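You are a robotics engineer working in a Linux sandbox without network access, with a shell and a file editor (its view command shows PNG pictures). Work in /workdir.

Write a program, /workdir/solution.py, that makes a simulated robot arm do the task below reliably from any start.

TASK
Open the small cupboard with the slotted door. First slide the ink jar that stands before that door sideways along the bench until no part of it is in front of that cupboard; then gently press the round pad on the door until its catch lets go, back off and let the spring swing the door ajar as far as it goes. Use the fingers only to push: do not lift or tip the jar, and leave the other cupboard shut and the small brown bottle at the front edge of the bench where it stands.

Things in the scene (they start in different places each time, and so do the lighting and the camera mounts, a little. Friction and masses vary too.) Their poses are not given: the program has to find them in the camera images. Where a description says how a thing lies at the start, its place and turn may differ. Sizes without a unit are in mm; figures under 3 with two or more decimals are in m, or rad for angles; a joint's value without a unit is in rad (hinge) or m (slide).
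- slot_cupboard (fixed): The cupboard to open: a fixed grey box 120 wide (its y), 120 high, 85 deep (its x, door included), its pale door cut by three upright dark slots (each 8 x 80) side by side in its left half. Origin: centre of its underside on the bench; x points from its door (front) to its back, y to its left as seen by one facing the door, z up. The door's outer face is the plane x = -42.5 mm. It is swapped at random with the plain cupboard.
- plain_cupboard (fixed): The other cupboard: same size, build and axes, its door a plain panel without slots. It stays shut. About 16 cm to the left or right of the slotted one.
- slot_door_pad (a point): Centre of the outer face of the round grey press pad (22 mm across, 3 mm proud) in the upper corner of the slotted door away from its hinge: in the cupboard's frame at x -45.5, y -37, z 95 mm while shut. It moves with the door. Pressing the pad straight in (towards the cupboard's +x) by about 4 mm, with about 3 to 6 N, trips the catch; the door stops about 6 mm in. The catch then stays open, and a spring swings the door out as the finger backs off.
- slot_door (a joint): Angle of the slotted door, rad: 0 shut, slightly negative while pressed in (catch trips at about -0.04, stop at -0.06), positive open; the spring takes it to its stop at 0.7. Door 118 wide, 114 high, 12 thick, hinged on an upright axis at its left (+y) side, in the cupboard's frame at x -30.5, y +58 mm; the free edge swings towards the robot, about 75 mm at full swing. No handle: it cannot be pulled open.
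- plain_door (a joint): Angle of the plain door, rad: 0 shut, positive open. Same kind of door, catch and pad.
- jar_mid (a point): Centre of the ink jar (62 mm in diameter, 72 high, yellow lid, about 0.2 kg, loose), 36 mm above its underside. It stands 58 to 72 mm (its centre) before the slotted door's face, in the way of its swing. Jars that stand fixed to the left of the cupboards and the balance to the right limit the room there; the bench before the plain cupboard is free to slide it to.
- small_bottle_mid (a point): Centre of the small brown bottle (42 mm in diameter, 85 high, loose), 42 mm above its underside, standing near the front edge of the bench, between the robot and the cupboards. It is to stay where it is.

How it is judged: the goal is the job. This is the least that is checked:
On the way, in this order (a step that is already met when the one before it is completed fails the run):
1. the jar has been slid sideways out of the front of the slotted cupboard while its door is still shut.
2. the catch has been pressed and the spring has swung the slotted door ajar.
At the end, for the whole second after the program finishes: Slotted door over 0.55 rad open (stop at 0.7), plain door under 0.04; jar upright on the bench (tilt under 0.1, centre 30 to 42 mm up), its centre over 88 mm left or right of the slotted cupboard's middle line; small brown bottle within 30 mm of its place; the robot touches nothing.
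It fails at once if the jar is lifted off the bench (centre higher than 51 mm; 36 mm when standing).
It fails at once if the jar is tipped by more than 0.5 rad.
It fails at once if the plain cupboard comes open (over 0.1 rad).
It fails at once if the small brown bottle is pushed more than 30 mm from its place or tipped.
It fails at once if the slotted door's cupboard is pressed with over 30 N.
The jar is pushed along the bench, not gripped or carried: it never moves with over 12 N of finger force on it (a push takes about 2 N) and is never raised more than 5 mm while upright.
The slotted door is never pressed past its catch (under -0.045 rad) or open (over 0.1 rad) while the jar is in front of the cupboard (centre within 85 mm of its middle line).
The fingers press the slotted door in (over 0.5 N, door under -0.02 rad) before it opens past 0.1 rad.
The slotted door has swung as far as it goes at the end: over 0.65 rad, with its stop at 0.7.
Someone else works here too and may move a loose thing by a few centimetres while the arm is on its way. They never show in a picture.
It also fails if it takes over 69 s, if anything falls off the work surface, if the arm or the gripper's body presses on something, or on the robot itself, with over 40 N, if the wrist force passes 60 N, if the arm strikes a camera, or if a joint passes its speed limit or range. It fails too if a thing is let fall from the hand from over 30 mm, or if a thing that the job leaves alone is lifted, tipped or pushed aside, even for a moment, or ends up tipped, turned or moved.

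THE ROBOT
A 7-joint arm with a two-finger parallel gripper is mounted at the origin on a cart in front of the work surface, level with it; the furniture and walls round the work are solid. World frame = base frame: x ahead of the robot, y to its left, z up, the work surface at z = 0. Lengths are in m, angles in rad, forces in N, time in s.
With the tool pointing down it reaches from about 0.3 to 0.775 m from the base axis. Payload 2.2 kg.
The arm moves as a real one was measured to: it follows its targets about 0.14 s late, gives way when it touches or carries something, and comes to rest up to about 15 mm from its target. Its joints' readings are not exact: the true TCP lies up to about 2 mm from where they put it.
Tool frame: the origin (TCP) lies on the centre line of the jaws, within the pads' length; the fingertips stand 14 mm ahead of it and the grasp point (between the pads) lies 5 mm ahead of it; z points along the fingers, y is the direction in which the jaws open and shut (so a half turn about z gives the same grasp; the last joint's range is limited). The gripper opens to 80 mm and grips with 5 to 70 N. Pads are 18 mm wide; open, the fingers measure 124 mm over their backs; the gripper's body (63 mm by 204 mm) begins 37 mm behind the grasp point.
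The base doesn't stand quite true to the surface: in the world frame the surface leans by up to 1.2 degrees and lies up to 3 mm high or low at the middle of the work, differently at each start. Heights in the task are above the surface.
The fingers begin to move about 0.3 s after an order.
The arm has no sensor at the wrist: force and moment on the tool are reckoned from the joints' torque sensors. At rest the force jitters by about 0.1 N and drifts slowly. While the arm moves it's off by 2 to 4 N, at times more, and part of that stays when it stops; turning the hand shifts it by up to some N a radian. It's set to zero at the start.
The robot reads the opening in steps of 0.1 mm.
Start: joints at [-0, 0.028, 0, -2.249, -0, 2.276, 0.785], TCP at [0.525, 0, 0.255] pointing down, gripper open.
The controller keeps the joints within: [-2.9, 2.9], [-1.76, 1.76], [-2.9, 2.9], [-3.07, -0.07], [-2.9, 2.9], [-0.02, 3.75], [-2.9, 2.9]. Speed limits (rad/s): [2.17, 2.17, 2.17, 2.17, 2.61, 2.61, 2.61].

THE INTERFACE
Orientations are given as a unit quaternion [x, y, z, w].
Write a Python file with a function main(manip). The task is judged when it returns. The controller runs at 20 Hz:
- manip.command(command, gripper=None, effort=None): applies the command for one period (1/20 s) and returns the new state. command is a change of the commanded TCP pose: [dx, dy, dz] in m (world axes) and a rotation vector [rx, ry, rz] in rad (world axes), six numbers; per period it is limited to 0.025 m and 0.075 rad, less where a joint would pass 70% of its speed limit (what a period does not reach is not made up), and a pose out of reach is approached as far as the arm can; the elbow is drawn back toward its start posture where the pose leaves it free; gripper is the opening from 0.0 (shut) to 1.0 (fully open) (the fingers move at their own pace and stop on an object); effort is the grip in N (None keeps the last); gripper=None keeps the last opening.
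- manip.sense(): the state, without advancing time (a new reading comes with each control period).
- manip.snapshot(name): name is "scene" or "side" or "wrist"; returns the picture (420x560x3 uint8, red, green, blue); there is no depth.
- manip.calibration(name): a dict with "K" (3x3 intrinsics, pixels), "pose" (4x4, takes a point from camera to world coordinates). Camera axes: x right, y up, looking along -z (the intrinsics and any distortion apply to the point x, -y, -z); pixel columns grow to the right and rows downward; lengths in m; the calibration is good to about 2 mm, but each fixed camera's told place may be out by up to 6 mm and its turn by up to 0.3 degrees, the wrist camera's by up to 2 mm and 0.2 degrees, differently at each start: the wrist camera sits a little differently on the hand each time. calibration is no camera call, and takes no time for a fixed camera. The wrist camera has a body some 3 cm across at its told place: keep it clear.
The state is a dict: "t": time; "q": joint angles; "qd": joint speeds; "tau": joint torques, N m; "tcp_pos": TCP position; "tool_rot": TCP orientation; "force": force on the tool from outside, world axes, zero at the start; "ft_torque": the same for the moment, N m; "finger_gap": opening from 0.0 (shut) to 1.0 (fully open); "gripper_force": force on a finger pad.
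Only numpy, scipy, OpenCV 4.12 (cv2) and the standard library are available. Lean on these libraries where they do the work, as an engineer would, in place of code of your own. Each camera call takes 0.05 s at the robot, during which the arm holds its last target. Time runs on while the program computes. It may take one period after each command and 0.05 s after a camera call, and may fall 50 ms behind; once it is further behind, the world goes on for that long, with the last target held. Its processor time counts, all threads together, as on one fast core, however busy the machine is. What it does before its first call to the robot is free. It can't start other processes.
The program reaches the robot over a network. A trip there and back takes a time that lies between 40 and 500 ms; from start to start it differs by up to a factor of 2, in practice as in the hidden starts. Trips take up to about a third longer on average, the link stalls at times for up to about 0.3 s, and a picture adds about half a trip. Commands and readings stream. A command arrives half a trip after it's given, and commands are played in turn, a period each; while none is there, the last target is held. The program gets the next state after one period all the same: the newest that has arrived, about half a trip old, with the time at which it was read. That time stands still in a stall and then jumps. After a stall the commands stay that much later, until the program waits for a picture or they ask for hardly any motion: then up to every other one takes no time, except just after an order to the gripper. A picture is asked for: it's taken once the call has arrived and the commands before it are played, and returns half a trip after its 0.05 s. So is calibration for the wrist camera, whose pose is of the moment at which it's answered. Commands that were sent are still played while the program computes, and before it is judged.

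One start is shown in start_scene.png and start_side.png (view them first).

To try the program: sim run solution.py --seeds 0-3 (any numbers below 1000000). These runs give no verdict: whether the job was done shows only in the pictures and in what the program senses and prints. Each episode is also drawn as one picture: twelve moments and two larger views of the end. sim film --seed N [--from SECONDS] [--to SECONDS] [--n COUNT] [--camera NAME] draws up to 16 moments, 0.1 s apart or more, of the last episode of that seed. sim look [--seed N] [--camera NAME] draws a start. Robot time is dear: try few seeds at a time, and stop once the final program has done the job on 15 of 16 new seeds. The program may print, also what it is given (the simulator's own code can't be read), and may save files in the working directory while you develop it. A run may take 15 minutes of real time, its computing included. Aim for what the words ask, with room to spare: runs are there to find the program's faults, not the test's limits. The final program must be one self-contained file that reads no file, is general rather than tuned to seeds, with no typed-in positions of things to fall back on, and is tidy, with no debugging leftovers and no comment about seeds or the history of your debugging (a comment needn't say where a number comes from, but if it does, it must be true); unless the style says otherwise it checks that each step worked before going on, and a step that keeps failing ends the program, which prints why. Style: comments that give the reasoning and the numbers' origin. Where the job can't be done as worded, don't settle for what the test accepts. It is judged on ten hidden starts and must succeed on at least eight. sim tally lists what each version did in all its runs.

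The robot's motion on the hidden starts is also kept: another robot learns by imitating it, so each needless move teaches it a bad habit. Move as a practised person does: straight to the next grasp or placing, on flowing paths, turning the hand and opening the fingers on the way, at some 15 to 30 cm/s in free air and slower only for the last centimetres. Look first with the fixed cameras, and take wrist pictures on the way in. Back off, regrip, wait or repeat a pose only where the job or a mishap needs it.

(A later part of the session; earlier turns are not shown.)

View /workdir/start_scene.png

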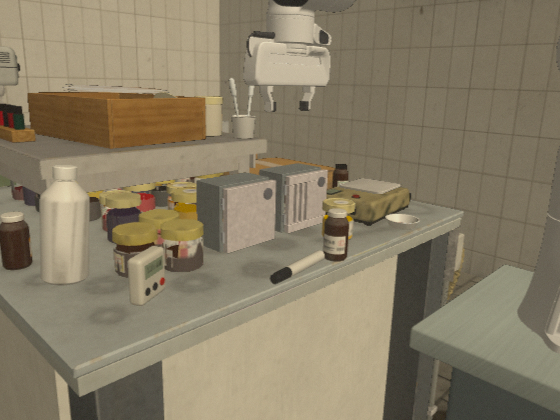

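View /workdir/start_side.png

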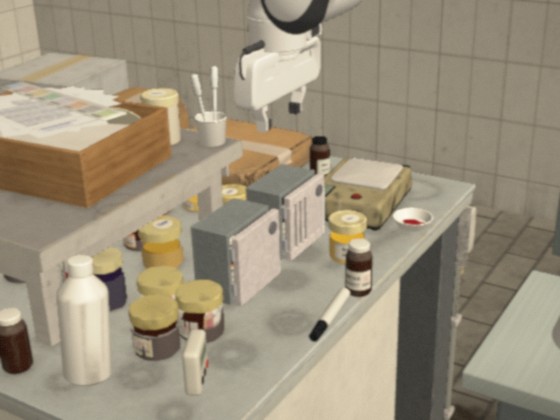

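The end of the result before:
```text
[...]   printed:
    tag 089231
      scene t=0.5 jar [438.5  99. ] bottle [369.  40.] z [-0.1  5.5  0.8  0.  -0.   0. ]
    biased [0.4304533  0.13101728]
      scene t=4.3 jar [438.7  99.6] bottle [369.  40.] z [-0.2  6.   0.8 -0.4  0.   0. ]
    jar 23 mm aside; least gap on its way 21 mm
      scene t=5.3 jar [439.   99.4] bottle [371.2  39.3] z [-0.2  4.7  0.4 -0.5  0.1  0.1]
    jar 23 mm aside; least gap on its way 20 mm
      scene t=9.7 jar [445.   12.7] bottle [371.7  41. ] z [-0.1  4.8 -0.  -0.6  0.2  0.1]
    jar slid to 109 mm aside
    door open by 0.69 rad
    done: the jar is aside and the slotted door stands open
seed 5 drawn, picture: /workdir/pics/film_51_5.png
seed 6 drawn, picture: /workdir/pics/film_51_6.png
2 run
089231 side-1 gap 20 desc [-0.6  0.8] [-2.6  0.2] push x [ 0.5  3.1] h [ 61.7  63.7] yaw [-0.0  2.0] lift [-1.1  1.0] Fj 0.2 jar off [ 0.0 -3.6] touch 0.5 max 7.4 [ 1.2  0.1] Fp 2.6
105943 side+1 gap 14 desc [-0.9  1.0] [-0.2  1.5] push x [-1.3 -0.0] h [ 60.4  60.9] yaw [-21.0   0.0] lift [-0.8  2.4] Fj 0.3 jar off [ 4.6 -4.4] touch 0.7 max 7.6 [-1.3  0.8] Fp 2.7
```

```bash
cd /workdir && sed -n '/^def over_jar/,$p' solution.py; sim run solution.py --seeds 20-23
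```

```text
def over_jar(scene, point, height, ahead=0.0):
    """The hand's pose at a point of the jar's way, with its jaws along that way."""
    xy = point[:2] + ahead * unit(point[2])
    return np.r_[xy, scene.bench(xy) + height, point[2] - scene.side * np.pi / 2 + np.pi, 0]


def line_up(arm, scene):
    """Brings the hand just over the jar and returns the way to slide it, planned on a
    fresh picture. If the jar has been moved meanwhile, the hand follows and looks again."""
    way, _ = plan_slide(scene)
    for _ in range(TRIES + 1):
        pose = over_jar(scene, way[0], LOOK_HEIGHT)
        legs = [(pose, FREE)]
        if arm.pose[2] > TRAVEL_HEIGHT:
            # Most of the half turn is done while the fingers are above the cupboards.
            above = over_jar(scene, way[0], TRAVEL_HEIGHT)
            above[3] += 0.1 * (arm.pose[3] - pose[3])
            legs.insert(0, (above, FREE))
        arm.move(*legs)
        scene.update(arm.look(), scene.jar)
        way, gap = plan_slide(scene)
        print(f"jar {scene.jar_aside() / MM:.0f} mm aside; least gap on its way {gap / MM:.0f} mm")
        if np.linalg.norm(scene.jar - pose[:2]) < 10 * MM:
            if gap < 0:
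                raise Failure("there is no free way to slide the jar")
            return way
    raise Failure("the jar does not stay in place")


def leave_jar(arm, scene):
    """Takes the pad off the lid and only then rises, or its friction would lift that
    side of the jar. Returns where the jar should stand."""
    heading = arm.pose[3] + scene.side * np.pi / 2 - np.pi
    end = np.r_[arm.pose[:2] - SLACK * unit(heading), heading]
    furthest = -np.inf

    def pad_is_off():
        # Counted from the furthest reading, since the readings lag and may still show the push.
        nonlocal furthest
        place = arm.state["tcp_pos"][:2] @ unit(heading)
        furthest = max(furthest, place)
        return place < furthest - 2 * MM

    # It aims 3 mm past the jar's centre, since a joint that reverses sticks at first.
    arm.move((over_jar(scene, end, PUSH_HEIGHT, -3 * MM), NEAR), stop=pad_is_off)
    arm.hold_until(pad_is_off, 1.0)
    arm.move((over_jar(scene, end, LOOK_HEIGHT, -2 * MM), FREE * 0.7))
    return end[:2]


def slide_jar(arm, scene):
    """Lowers the fingers round the jar, pushes, and checks in a picture where it ended."""
    for _ in range(TRIES):
        way = line_up(arm, scene)
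        # The fingers have 9 mm on each side; a force from below means one met the lid.
        entered = arm.move((over_jar(scene, way[0], LOOK_HEIGHT - 10 * MM), NEAR),
                           (over_jar(scene, way[0], PUSH_HEIGHT), NEAR),
                           stop=arm.force_guard(np.array([0, 0, -1]), 8))
        if not entered:
            print("a finger met the jar's lid")
            arm.move((np.r_[arm.pose[:2], scene.bench(arm.pose) + LOOK_HEIGHT, arm.pose[3:]], FREE))
            continue
        # The pad meets the lid slowly. The guard lies between the force reading's error in
        # motion (up to 4 N) and the 12 N allowed on the jar.
        arm.move((over_jar(scene, way[0], PUSH_HEIGHT, SLACK + 3 * MM), NEAR / 2),
                 *[(over_jar(scene, point, PUSH_HEIGHT, SLACK), SLIDE) for point in way[1:]],
                 stop=arm.force_guard(np.r_[unit(way[0, 2]), 0], 9))
        left_at = leave_jar(arm, scene)
        scene.update(arm.look(), left_at)
        print(f"jar slid to {scene.jar_aside() / MM:.0f} mm aside")
        if scene.jar_aside() > JAR_CLEAR + 6 * MM:
            return
    raise Failure("the jar is still in front of the cupboard")


def at_pad(scene, depth, rise=0.0):
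    """The pose that puts the shut fingertips' leading edge `depth` into the pad."""
    edge = scene.to_world(scene.slotted, PAD + (depth, 0, rise))
    pose = np.r_[edge, scene.yaw(scene.slotted) + np.pi, PRESS_LEAN]
    pose[:3] -= hand_rotation(pose).apply([-FINGER_HALF, 0, TIP_AHEAD])
    return pose


def press_pad(arm, scene, travel):
    """Creeps on until the fingers have gone `travel` beyond where they felt the pad,
    or the door is hard against its stop."""
    inward = scene.frame(scene.slotted)[0][:, 0]
    too_hard = arm.force_guard(inward, 10)
    touch = 4 * MM          # until it is felt: the deepest that the pictures leave likely

    def pressed():
        nonlocal touch
        depth = (arm.state["tcp_pos"] - at_pad(scene, 0)[:3]) @ inward
        if arm.state["gripper_force"] > TOUCH and depth > -4 * MM:
            touch = min(touch, depth)
        return depth > touch + travel or too_hard()

    # The arm yields about 1.5 mm a newton, so its target has to go well past the door's stop.
    arm.move((at_pad(scene, 22 * MM), PRESS), stop=pressed, give=inward)


def watch_door(arm, scene):
    """The door's angle once it is at its stop, or after 2 s; None if it is not seen."""
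    deadline = arm.state["t"] + 2.0
    while True:
        angle = scene.door_angle(arm.look())
        if (angle is not None and angle > DOOR_OPEN) or arm.state["t"] > deadline:
            return angle


def open_door(arm, scene):
    """Presses, backs off and looks; presses 1 mm deeper if the door is still shut."""
    for attempt in range(TRIES):
        arm.move((at_pad(scene, -25 * MM), FREE * 0.8), (at_pad(scene, -5 * MM), NEAR), gripper=0.0)
        # The fingers finish shutting during the last millimetres.
        if not arm.hold_until(lambda: arm.state["finger_gap"] < 0.3, 2.0):
            raise Failure("the fingers do not shut")
        # The catch trips at 4 mm and the door stops at 6 mm.
        press_pad(arm, scene, (4.8 + attempt) * MM)
        # Back until the door is out past its shut place, then up out of its swing.
        arm.move((at_pad(scene, -10 * MM), NEAR), (at_pad(scene, -40 * MM, 48 * MM), FREE * 0.7))
        angle = watch_door(arm, scene)
        if angle is not None and angle > DOOR_OPEN:
            print(f"door open by {angle:.2f} rad")
            return
        if angle is None or angle > 0.1:
            raise Failure("the door is not seen at its stop")
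    raise Failure("the catch does not let go")


def main(manip):
    try:
        fixed = [View(manip.snapshot(name), **manip.calibration(name)) for name in ("scene", "side")]
        arm = Arm(manip)
        scene = Scene(arm.look(), fixed)
        slide_jar(arm, scene)
        open_door(arm, scene)
        print("done: the jar is aside and the slotted door stands open")
    except Failure as failure:
        print("stopped:", failure)
seed 20: ran (14.89 s, 0.48 s of it while the program computed)
  peaks (forces smoothed over 0.04 s; joint_speed as a share of its limit): {'wrist_N': 6.14, 'joint_speed': 0.59}
  printed:
    jar 6 mm aside; least gap on its way 23 mm
    jar slid to 112 mm aside
    door open by 0.69 rad
    done: the jar is aside and the slotted door stands open
seed 21: ran (14.72 s, 0.44 s of it while the program computed)
  peaks (forces smoothed over 0.04 s; joint_speed as a share of its limit): {'wrist_N': 6.43, 'joint_speed': 0.52}
  printed:
    jar 15 mm aside; least gap on its way 13 mm
    jar slid to 109 mm aside
    door open by 0.69 rad
    done: the jar is aside and the slotted door stands open
seed 22: ran (15.12 s, 0.46 s of it while the program computed)
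  peaks (forces smoothed over 0.04 s; joint_speed as a share of its limit): {'wrist_N': 5.59, 'joint_speed': 0.58}
  printed:
    jar 5 mm aside; least gap on its way 20 mm
    jar slid to 112 mm aside
    door open by 0.68 rad
    done: the jar is aside and the slotted door stands open
seed 23: ran (14.9 s, 0.46 s of it while the program computed)
  peaks (forces smoothed over 0.04 s; joint_speed as a share of its limit): {'wrist_N': 6.45, 'joint_speed': 0.51}
  printed:
    jar 5 mm aside; least gap on its way 27 mm
    jar slid to 108 mm aside
    door open by 0.72 rad
    done: the jar is aside and the slotted door stands open
seed 20 drawn, picture: /workdir/pics/film_55_20.png
seed 21 drawn, picture: /workdir/pics/film_55_21.png
seed 22 drawn, picture: /workdir/pics/film_55_22.png
seed 23 drawn, picture: /workdir/pics/film_55_23.png
4 run
```

View /workdir/pics/film_55_21.png

View /workdir/pics/film_55_22.png

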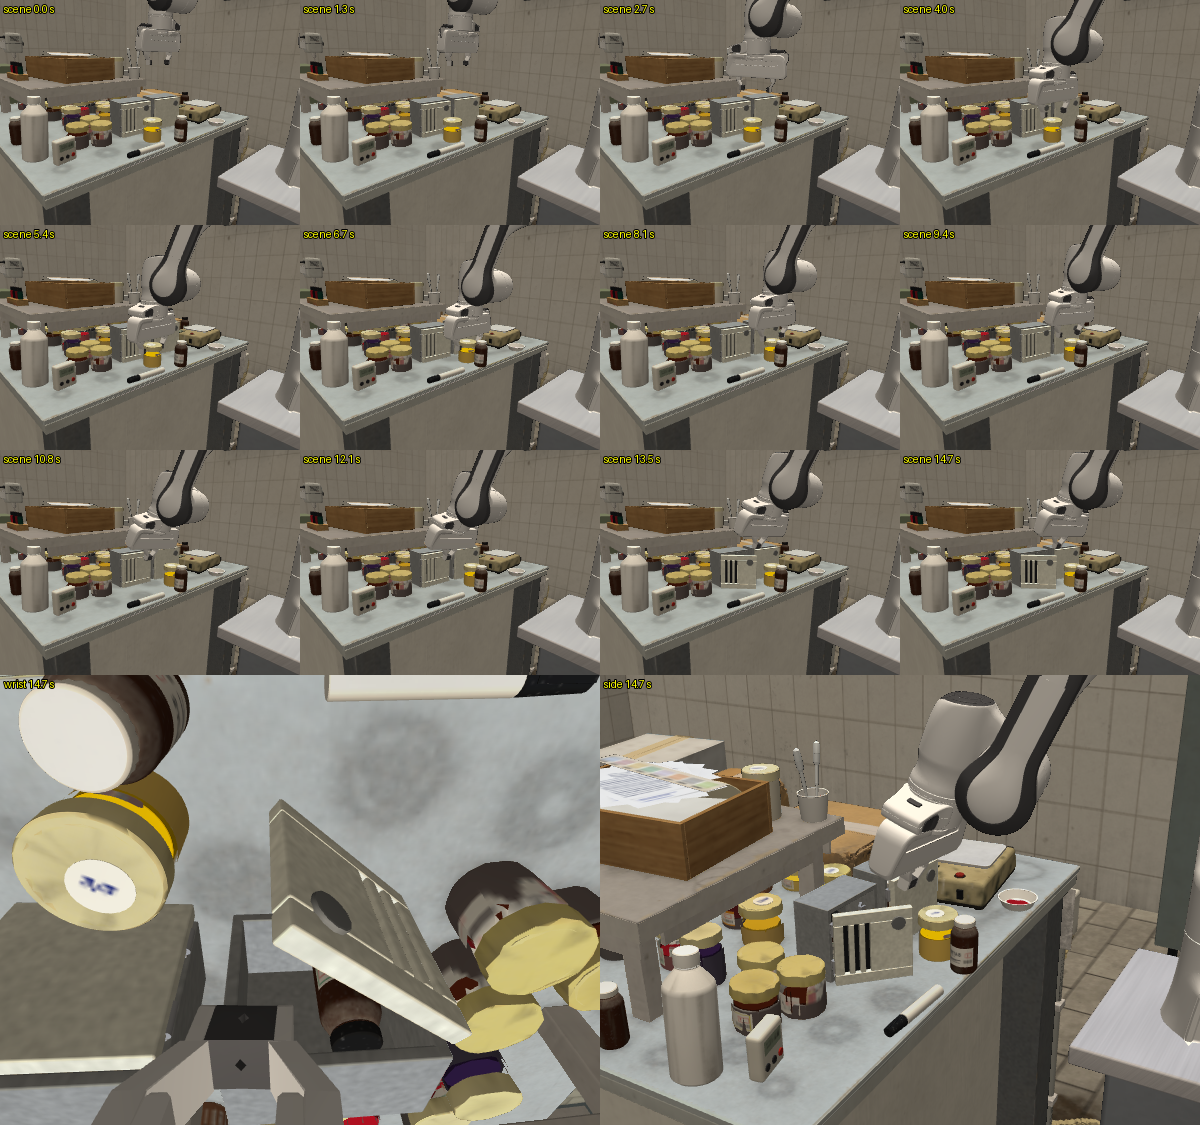

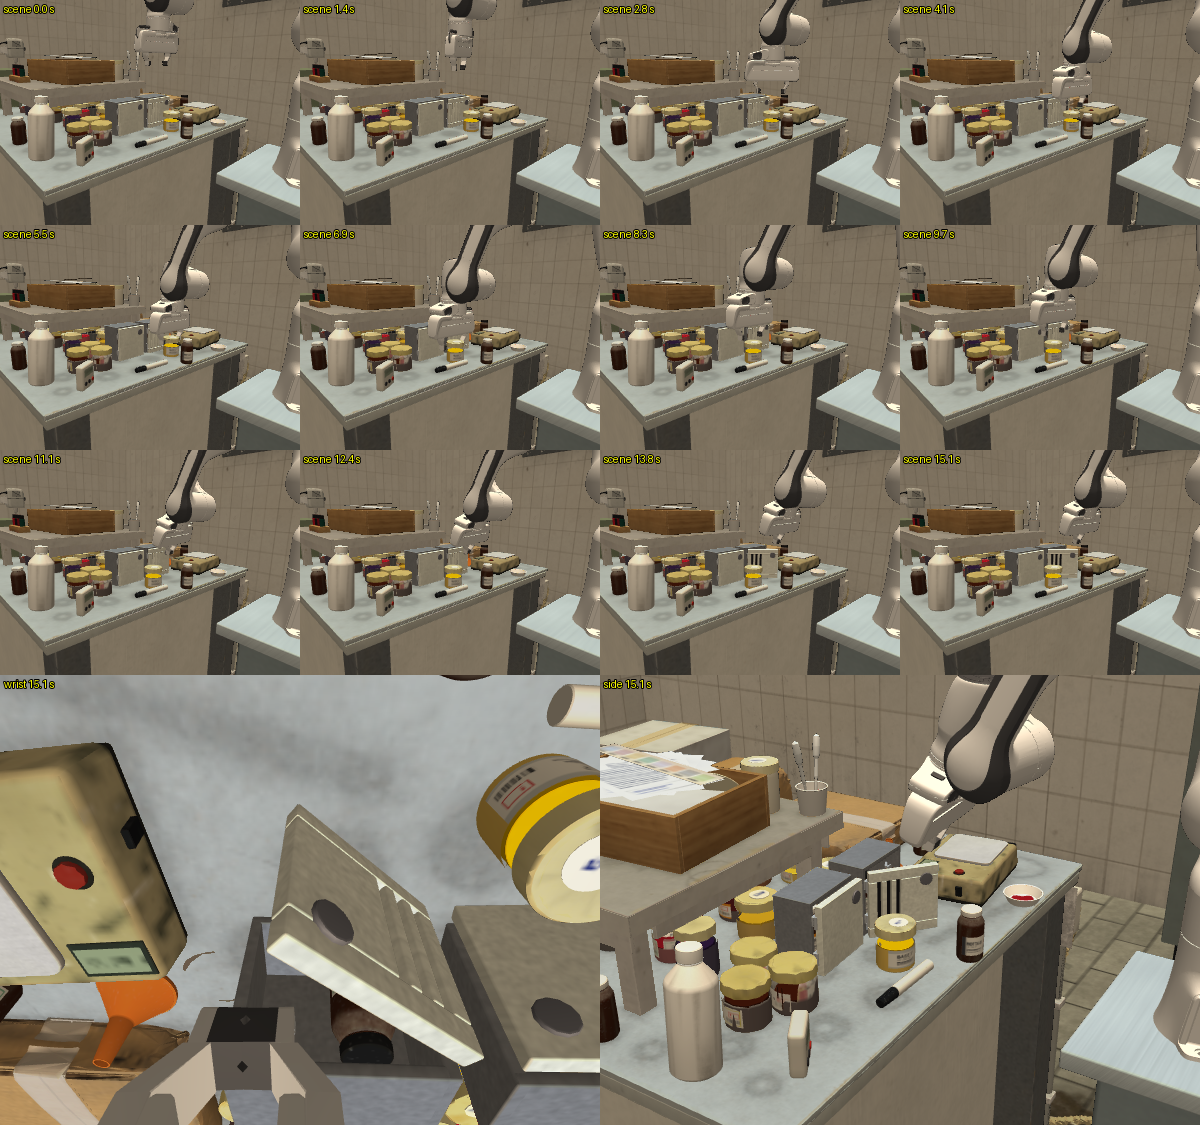

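```bash
cd /workdir && sim run solution.py --seeds 24-27 | grep -v "^  printed"
```

```bash
cd /workdir && sim run solution.py --seeds 28-31 | grep -v "^  printed"
```

```text
seed 24: ran (14.45 s, 0.43 s of it while the program computed)
  peaks (forces smoothed over 0.04 s; joint_speed as a share of its limit): {'wrist_N': 5.81, 'joint_speed': 0.58}
    jar 8 mm aside; least gap on its way 26 mm
    jar slid to 110 mm aside
    door open by 0.70 rad
    done: the jar is aside and the slotted door stands open
seed 25: ran (14.84 s, 0.48 s of it while the program computed)
  peaks (forces smoothed over 0.04 s; joint_speed as a share of its limit): {'wrist_N': 6.34, 'joint_speed': 0.52}
    jar -11 mm aside; least gap on its way 7 mm
    jar slid to 108 mm aside
    door open by 0.68 rad
    done: the jar is aside and the slotted door stands open
seed 26: ran (14.22 s, 0.47 s of it while the program computed)
  peaks (forces smoothed over 0.04 s; joint_speed as a share of its limit): {'wrist_N': 5.75, 'joint_speed': 0.52}
    jar 0 mm aside; least gap on its way 32 mm
    jar slid to 109 mm aside
    door open by 0.69 rad
    done: the jar is aside and the slotted door stands open
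seed 27: ran (14.14 s, 0.45 s of it while the program computed)
  peaks (forces smoothed over 0.04 s; joint_speed as a share of its limit): {'wrist_N': 5.39, 'joint_speed': 0.59}
    jar -2 mm aside; least gap on its way 23 mm
    jar slid to 114 mm aside
    door open by 0.73 rad
    done: the jar is aside and the slotted door stands open
seed 24 drawn, picture: /workdir/pics/film_59_24.png
seed 25 drawn, picture: /workdir/pics/film_59_25.png
seed 26 drawn, picture: /workdir/pics/film_59_26.png
seed 27 drawn, picture: /workdir/pics/film_59_27.png
4 run
```

```text
seed 28: ran (14.07 s, 0.57 s of it while the program computed)
  peaks (forces smoothed over 0.04 s; joint_speed as a share of its limit): {'wrist_N': 6.4, 'joint_speed': 0.51}
    jar 11 mm aside; least gap on its way 10 mm
    jar slid to 110 mm aside
    door open by 0.69 rad
    done: the jar is aside and the slotted door stands open
seed 29: ran (14.65 s, 0.52 s of it while the program computed)
  peaks (forces smoothed over 0.04 s; joint_speed as a share of its limit): {'wrist_N': 6.66, 'joint_speed': 0.5}
    jar -15 mm aside; least gap on its way 24 mm
    jar slid to 108 mm aside
    door open by 0.70 rad
    done: the jar is aside and the slotted door stands open
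seed 30: ran (14.01 s, 0.48 s of it while the program computed)
  peaks (forces smoothed over 0.04 s; joint_speed as a share of its limit): {'wrist_N': 6.16, 'joint_speed': 0.53}
    jar 12 mm aside; least gap on its way 29 mm
    jar slid to 109 mm aside
    door open by 0.71 rad
    done: the jar is aside and the slotted door stands open
seed 31: ran (14.96 s, 0.5 s of it while the program computed)
  peaks (forces smoothed over 0.04 s; joint_speed as a share of its limit): {'wrist_N': 6.31, 'joint_speed': 0.59}
    jar 8 mm aside; least gap on its way 31 mm
    jar slid to 113 mm aside
    door open by 0.76 rad
    done: the jar is aside and the slotted door stands open
seed 28 drawn, picture: /workdir/pics/film_63_28.png
seed 29 drawn, picture: /workdir/pics/film_63_29.png
seed 30 drawn, picture: /workdir/pics/film_63_30.png
seed 31 drawn, picture: /workdir/pics/film_63_31.png
4 run
```

View /workdir/pics/film_59_25.png

View /workdir/pics/film_63_31.png

```bash
cd /workdir && sim film --seed 25 --from 4 --to 9.5 --n 16 --camera wrist; sim film --seed 28 --from 4 --to 9.5 --n 16 --camera wrist
```

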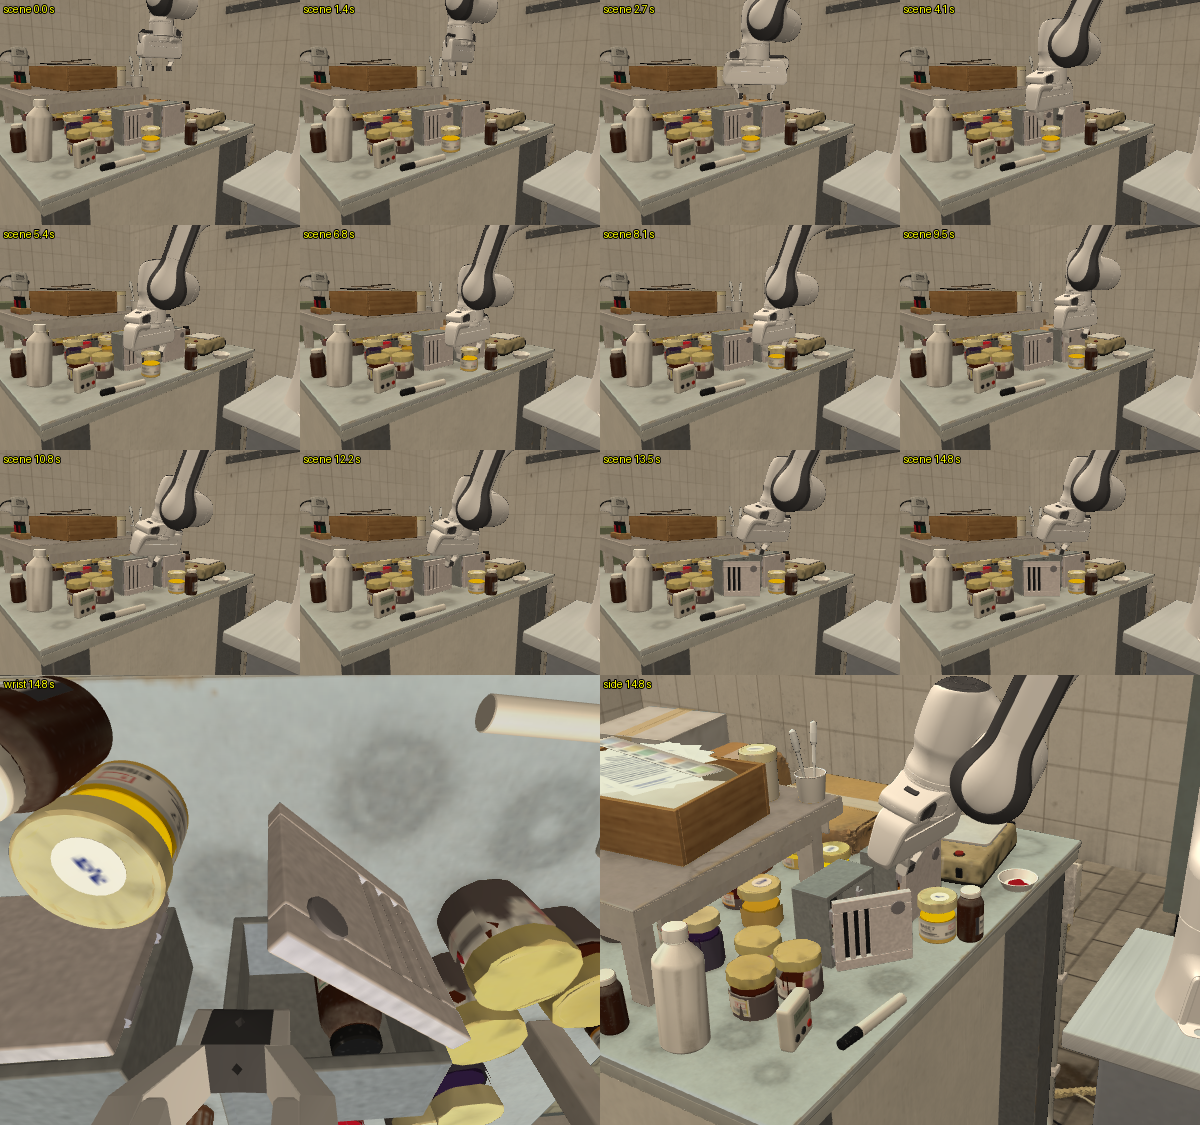

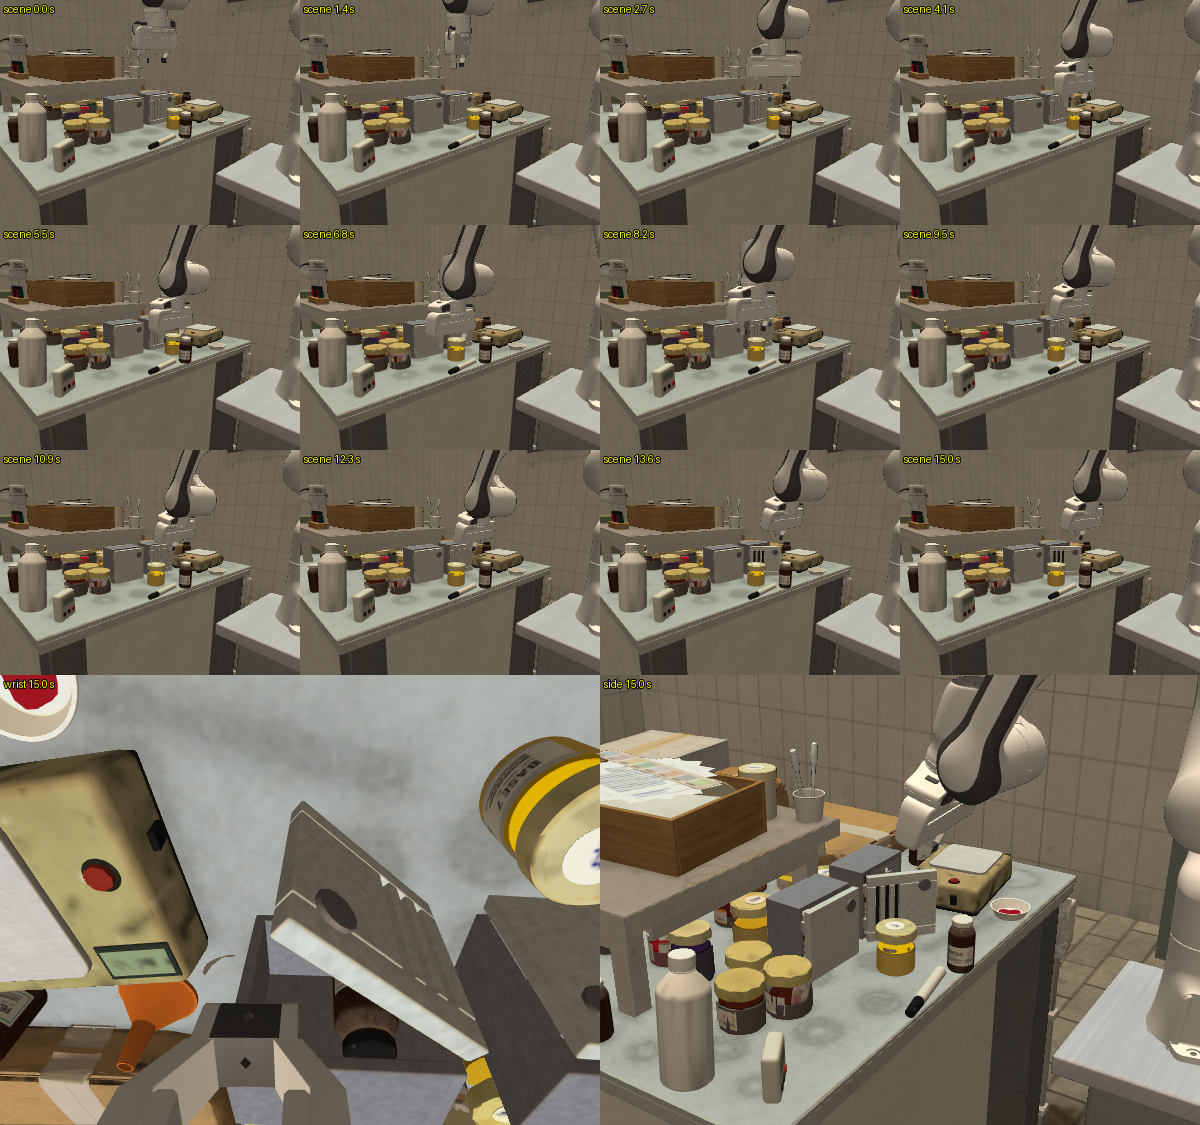

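```text
picture: /workdir/pics/part_7_25.png
picture: /workdir/pics/part_8_28.png
```

View /workdir/pics/part_7_25.png

View /workdir/pics/part_8_28.png

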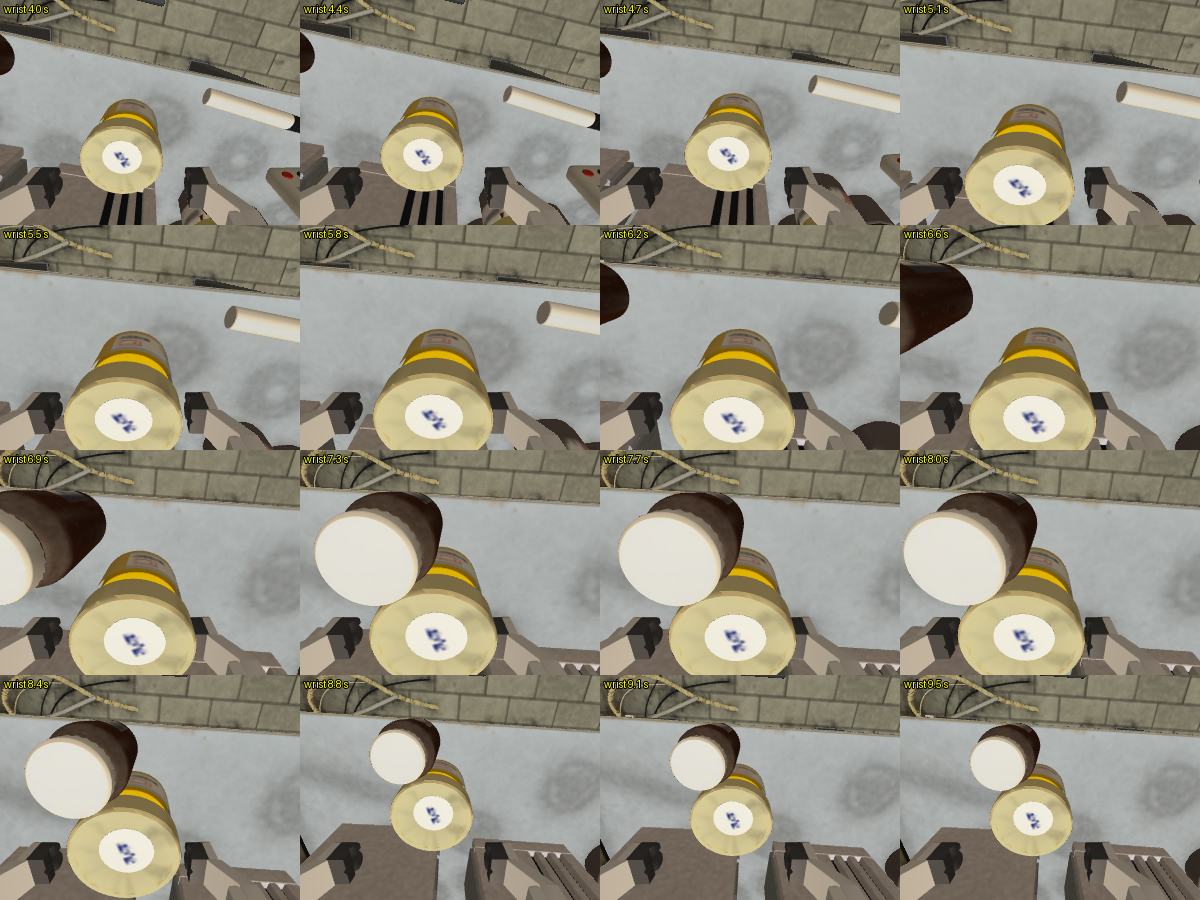

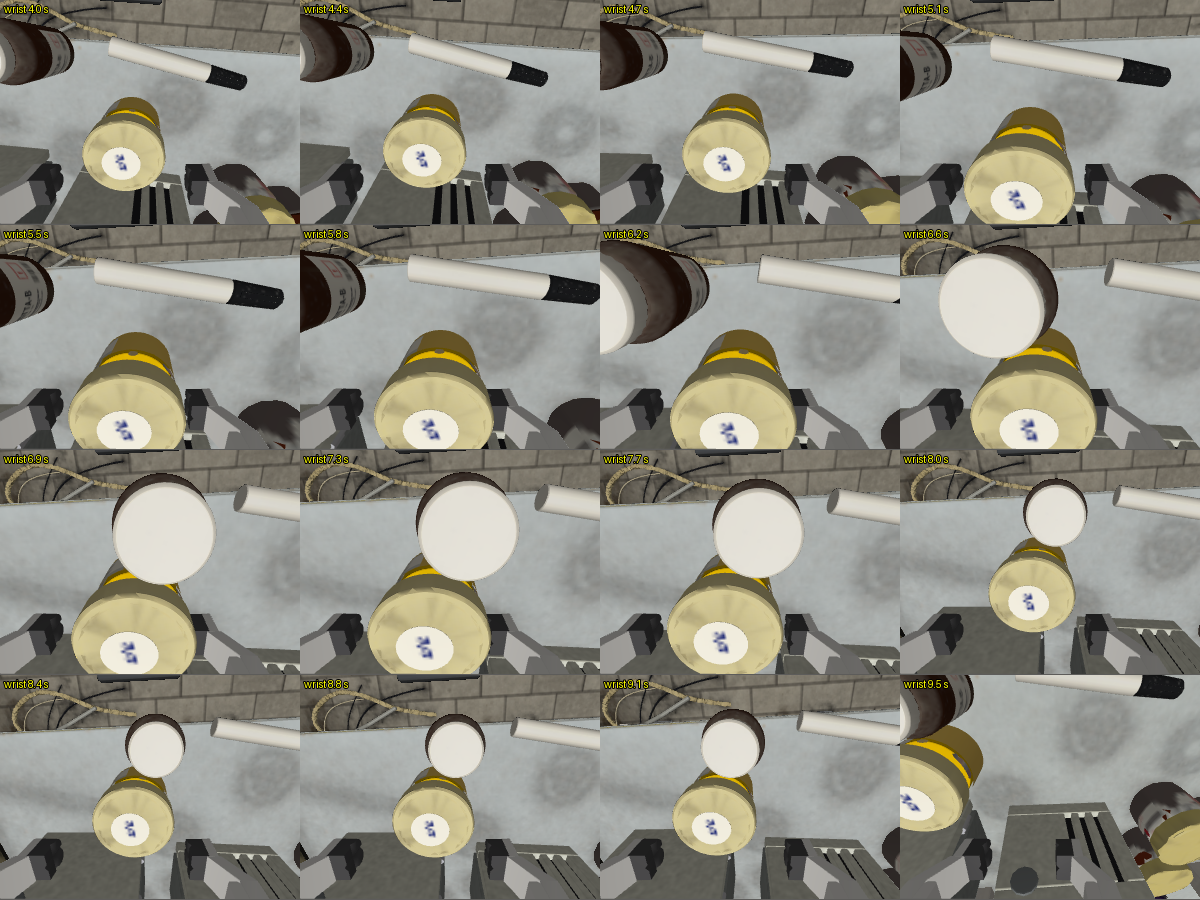

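```bash
cd /workdir && sim run solution.py --seeds 32-35 | grep -v "^  printed"; python3 - <<'E'
import cv2,glob,numpy as np
T=[];D=[]
for s in range(20,36):
    f=sorted(glob.glob(f'/workdir/pics/film_*_{s}.png'))[-1];im=cv2.imread(f)
    t=im[675+150:675+400,600+150:600+490].copy();cv2.putText(t,str(s),(5,20),0,.7,(0,255,255),2);T.append(t)
    a,b=im[0:225,0:300],im[450:675,900:1200]
    c=(slice(90,190),slice(70,240))
    d=np.dstack([cv2.cvtColor(b[c],6),cv2.cvtColor(b[c],6),cv2.cvtColor(a[c],6)])
    d=cv2.resize(d,None,fx=2,fy=2,interpolation=cv2.INTER_CUBIC);cv2.putText(d,str(s),(5,20),0,.7,(0,255,255),2);D.append(d)
for n,X in(('ends',T),('diffs',D)): cv2.imwrite(f'/workdir/{n}.png',np.vstack([np.hstack(X[i:i+4]) for i in range(0,16,4)]))
E
sim tally | tail -15
```

```text
seed 32: ran (15.04 s, 0.43 s of it while the program computed)
  peaks (forces smoothed over 0.04 s; joint_speed as a share of its limit): {'wrist_N': 5.45, 'joint_speed': 0.59}
    jar -10 mm aside; least gap on its way 27 mm
    jar slid to 107 mm aside
    door open by 0.70 rad
    done: the jar is aside and the slotted door stands open
seed 33: ran (14.51 s, 0.41 s of it while the program computed)
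  peaks (forces smoothed over 0.04 s; joint_speed as a share of its limit): {'wrist_N': 5.59, 'joint_speed': 0.59}
    jar -13 mm aside; least gap on its way 29 mm
    jar slid to 110 mm aside
    door open by 0.69 rad
    done: the jar is aside and the slotted door stands open
seed 34: ran (14.68 s, 0.47 s of it while the program computed)
  peaks (forces smoothed over 0.04 s; joint_speed as a share of its limit): {'wrist_N': 5.55, 'joint_speed': 0.51}
    jar -21 mm aside; least gap on its way 23 mm
    jar slid to 109 mm aside
    door open by 0.69 rad
    done: the jar is aside and the slotted door stands open
seed 35: ran (14.06 s, 0.47 s of it while the program computed)
  peaks (forces smoothed over 0.04 s; joint_speed as a share of its limit): {'wrist_N': 5.73, 'joint_speed': 0.59}
    jar 15 mm aside; least gap on its way 14 mm
    jar slid to 111 mm aside
    door open by 0.68 rad
    done: the jar is aside and the slotted door stands open
seed 32 drawn, picture: /workdir/pics/film_67_32.png
seed 33 drawn, picture: /workdir/pics/film_67_33.png
seed 34 drawn, picture: /workdir/pics/film_67_34.png
seed 35 drawn, picture: /workdir/pics/film_67_35.png
4 run
versions 1-1: 16 runs
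version 2, ex1.py: 4 runs, on seeds 4-7; peak wrist force 1 N, highest fall 0 mm, largest shift of a thing to be left alone 0 mm
version 3, dev.py: 2 runs, on seeds 1-2; peak wrist force 6 N, highest fall 0 mm, largest shift of a thing to be left alone 0 mm
version 4, dev.py: 4 runs, on seeds 1-4; peak wrist force 6 N, highest fall 0 mm, largest shift of a thing to be left alone 0 mm
version 5, dev.py: 1 runs, on seeds 3; peak wrist force 6 N, highest fall 0 mm, largest shift of a thing to be left alone 0 mm
version 6, dev.py: 1 runs, on seeds 3; peak wrist force 6 N, highest fall 0 mm, largest shift of a thing to be left alone 0 mm
version 7, dev.py: 1 runs, on seeds 3; peak wrist force 6 N, highest fall 0 mm, largest shift of a thing to be left alone 0 mm
version 8, dev.py: 6 runs, on seeds 8-13; peak wrist force 9 N, highest fall 0 mm, largest shift of a thing to be left alone 0 mm
version 9, dev.py: 3 runs, on seeds 9-11; peak wrist force 5 N, highest fall 0 mm, largest shift of a thing to be left alone 0 mm
version 10, dev.py: 7 runs, on seeds 10,14-19; peak wrist force 6 N, highest fall 0 mm, largest shift of a thing to be left alone 0 mm
version 11, dev.py: 4 runs, on seeds 9,12,15,18; peak wrist force 6 N, highest fall 0 mm, largest shift of a thing to be left alone 0 mm
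version 12, devb.py: 2 runs, on seeds 5-6; peak wrist force 6 N, highest fall 0 mm, largest shift of a thing to be left alone 0 mm
version 13, solution.py as it stands: 16 runs, on seeds 20-35; peak wrist force 7 N, highest fall 0 mm, largest shift of a thing to be left alone 0 mm
```

View /workdir/ends.png

```bash
cd /workdir && sim tally | head -8; grep -nE "open\(|seed|debug|pickle" solution.py
```

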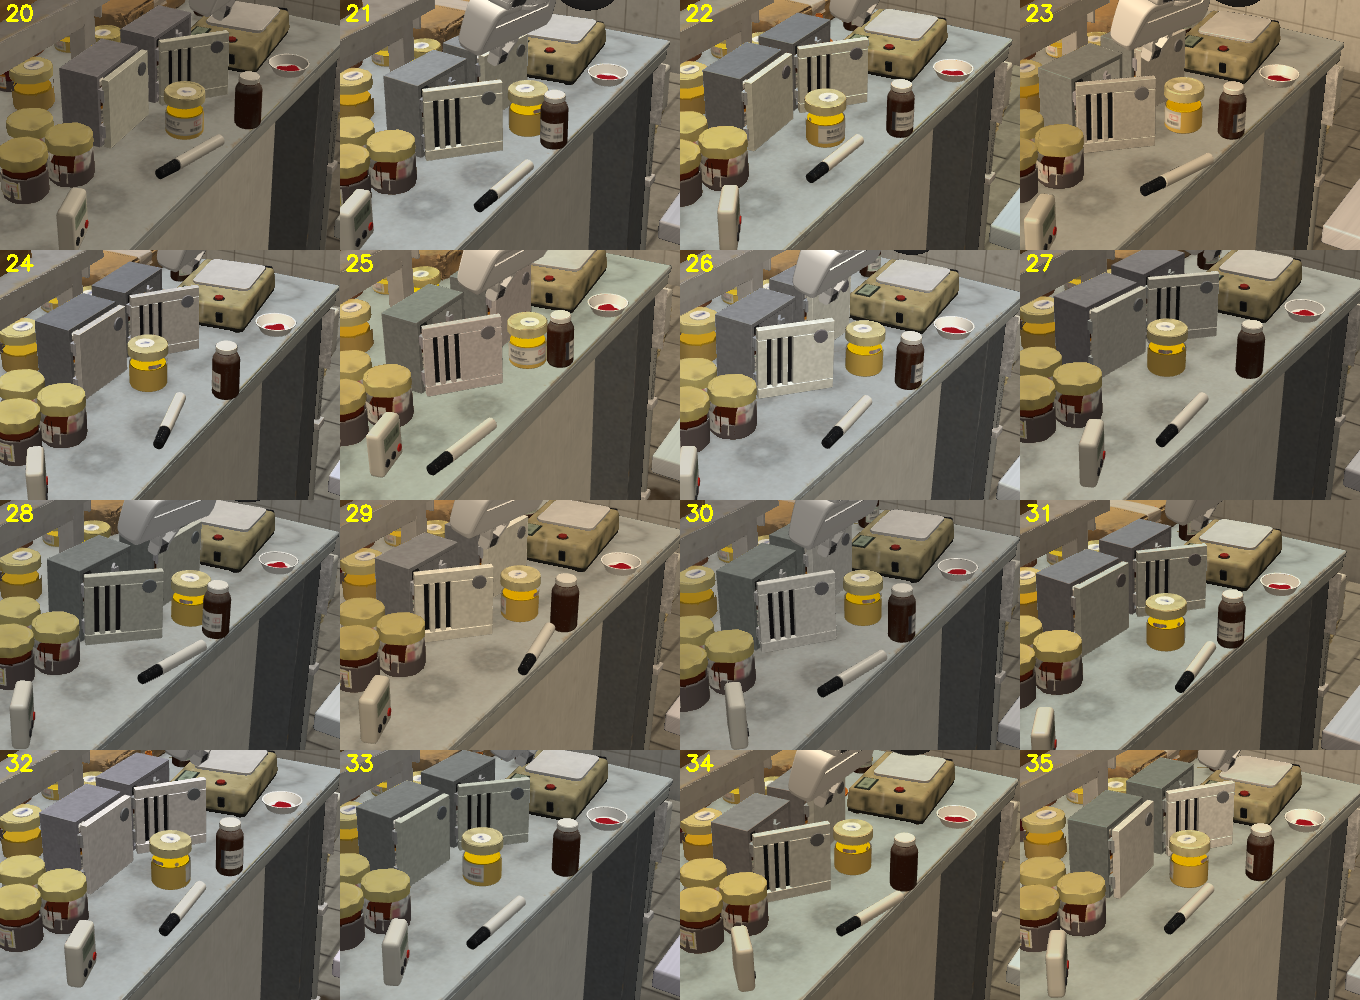

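```text
versions 1-1: 16 runs
version 2, ex1.py: 4 runs, on seeds 4-7; peak wrist force 1 N, highest fall 0 mm, largest shift of a thing to be left alone 0 mm
version 3, dev.py: 2 runs, on seeds 1-2; peak wrist force 6 N, highest fall 0 mm, largest shift of a thing to be left alone 0 mm
version 4, dev.py: 4 runs, on seeds 1-4; peak wrist force 6 N, highest fall 0 mm, largest shift of a thing to be left alone 0 mm
version 5, dev.py: 1 runs, on seeds 3; peak wrist force 6 N, highest fall 0 mm, largest shift of a thing to be left alone 0 mm
version 6, dev.py: 1 runs, on seeds 3; peak wrist force 6 N, highest fall 0 mm, largest shift of a thing to be left alone 0 mm
version 7, dev.py: 1 runs, on seeds 3; peak wrist force 6 N, highest fall 0 mm, largest shift of a thing to be left alone 0 mm
version 8, dev.py: 6 runs, on seeds 8-13; peak wrist force 9 N, highest fall 0 mm, largest shift of a thing to be left alone 0 mm
```

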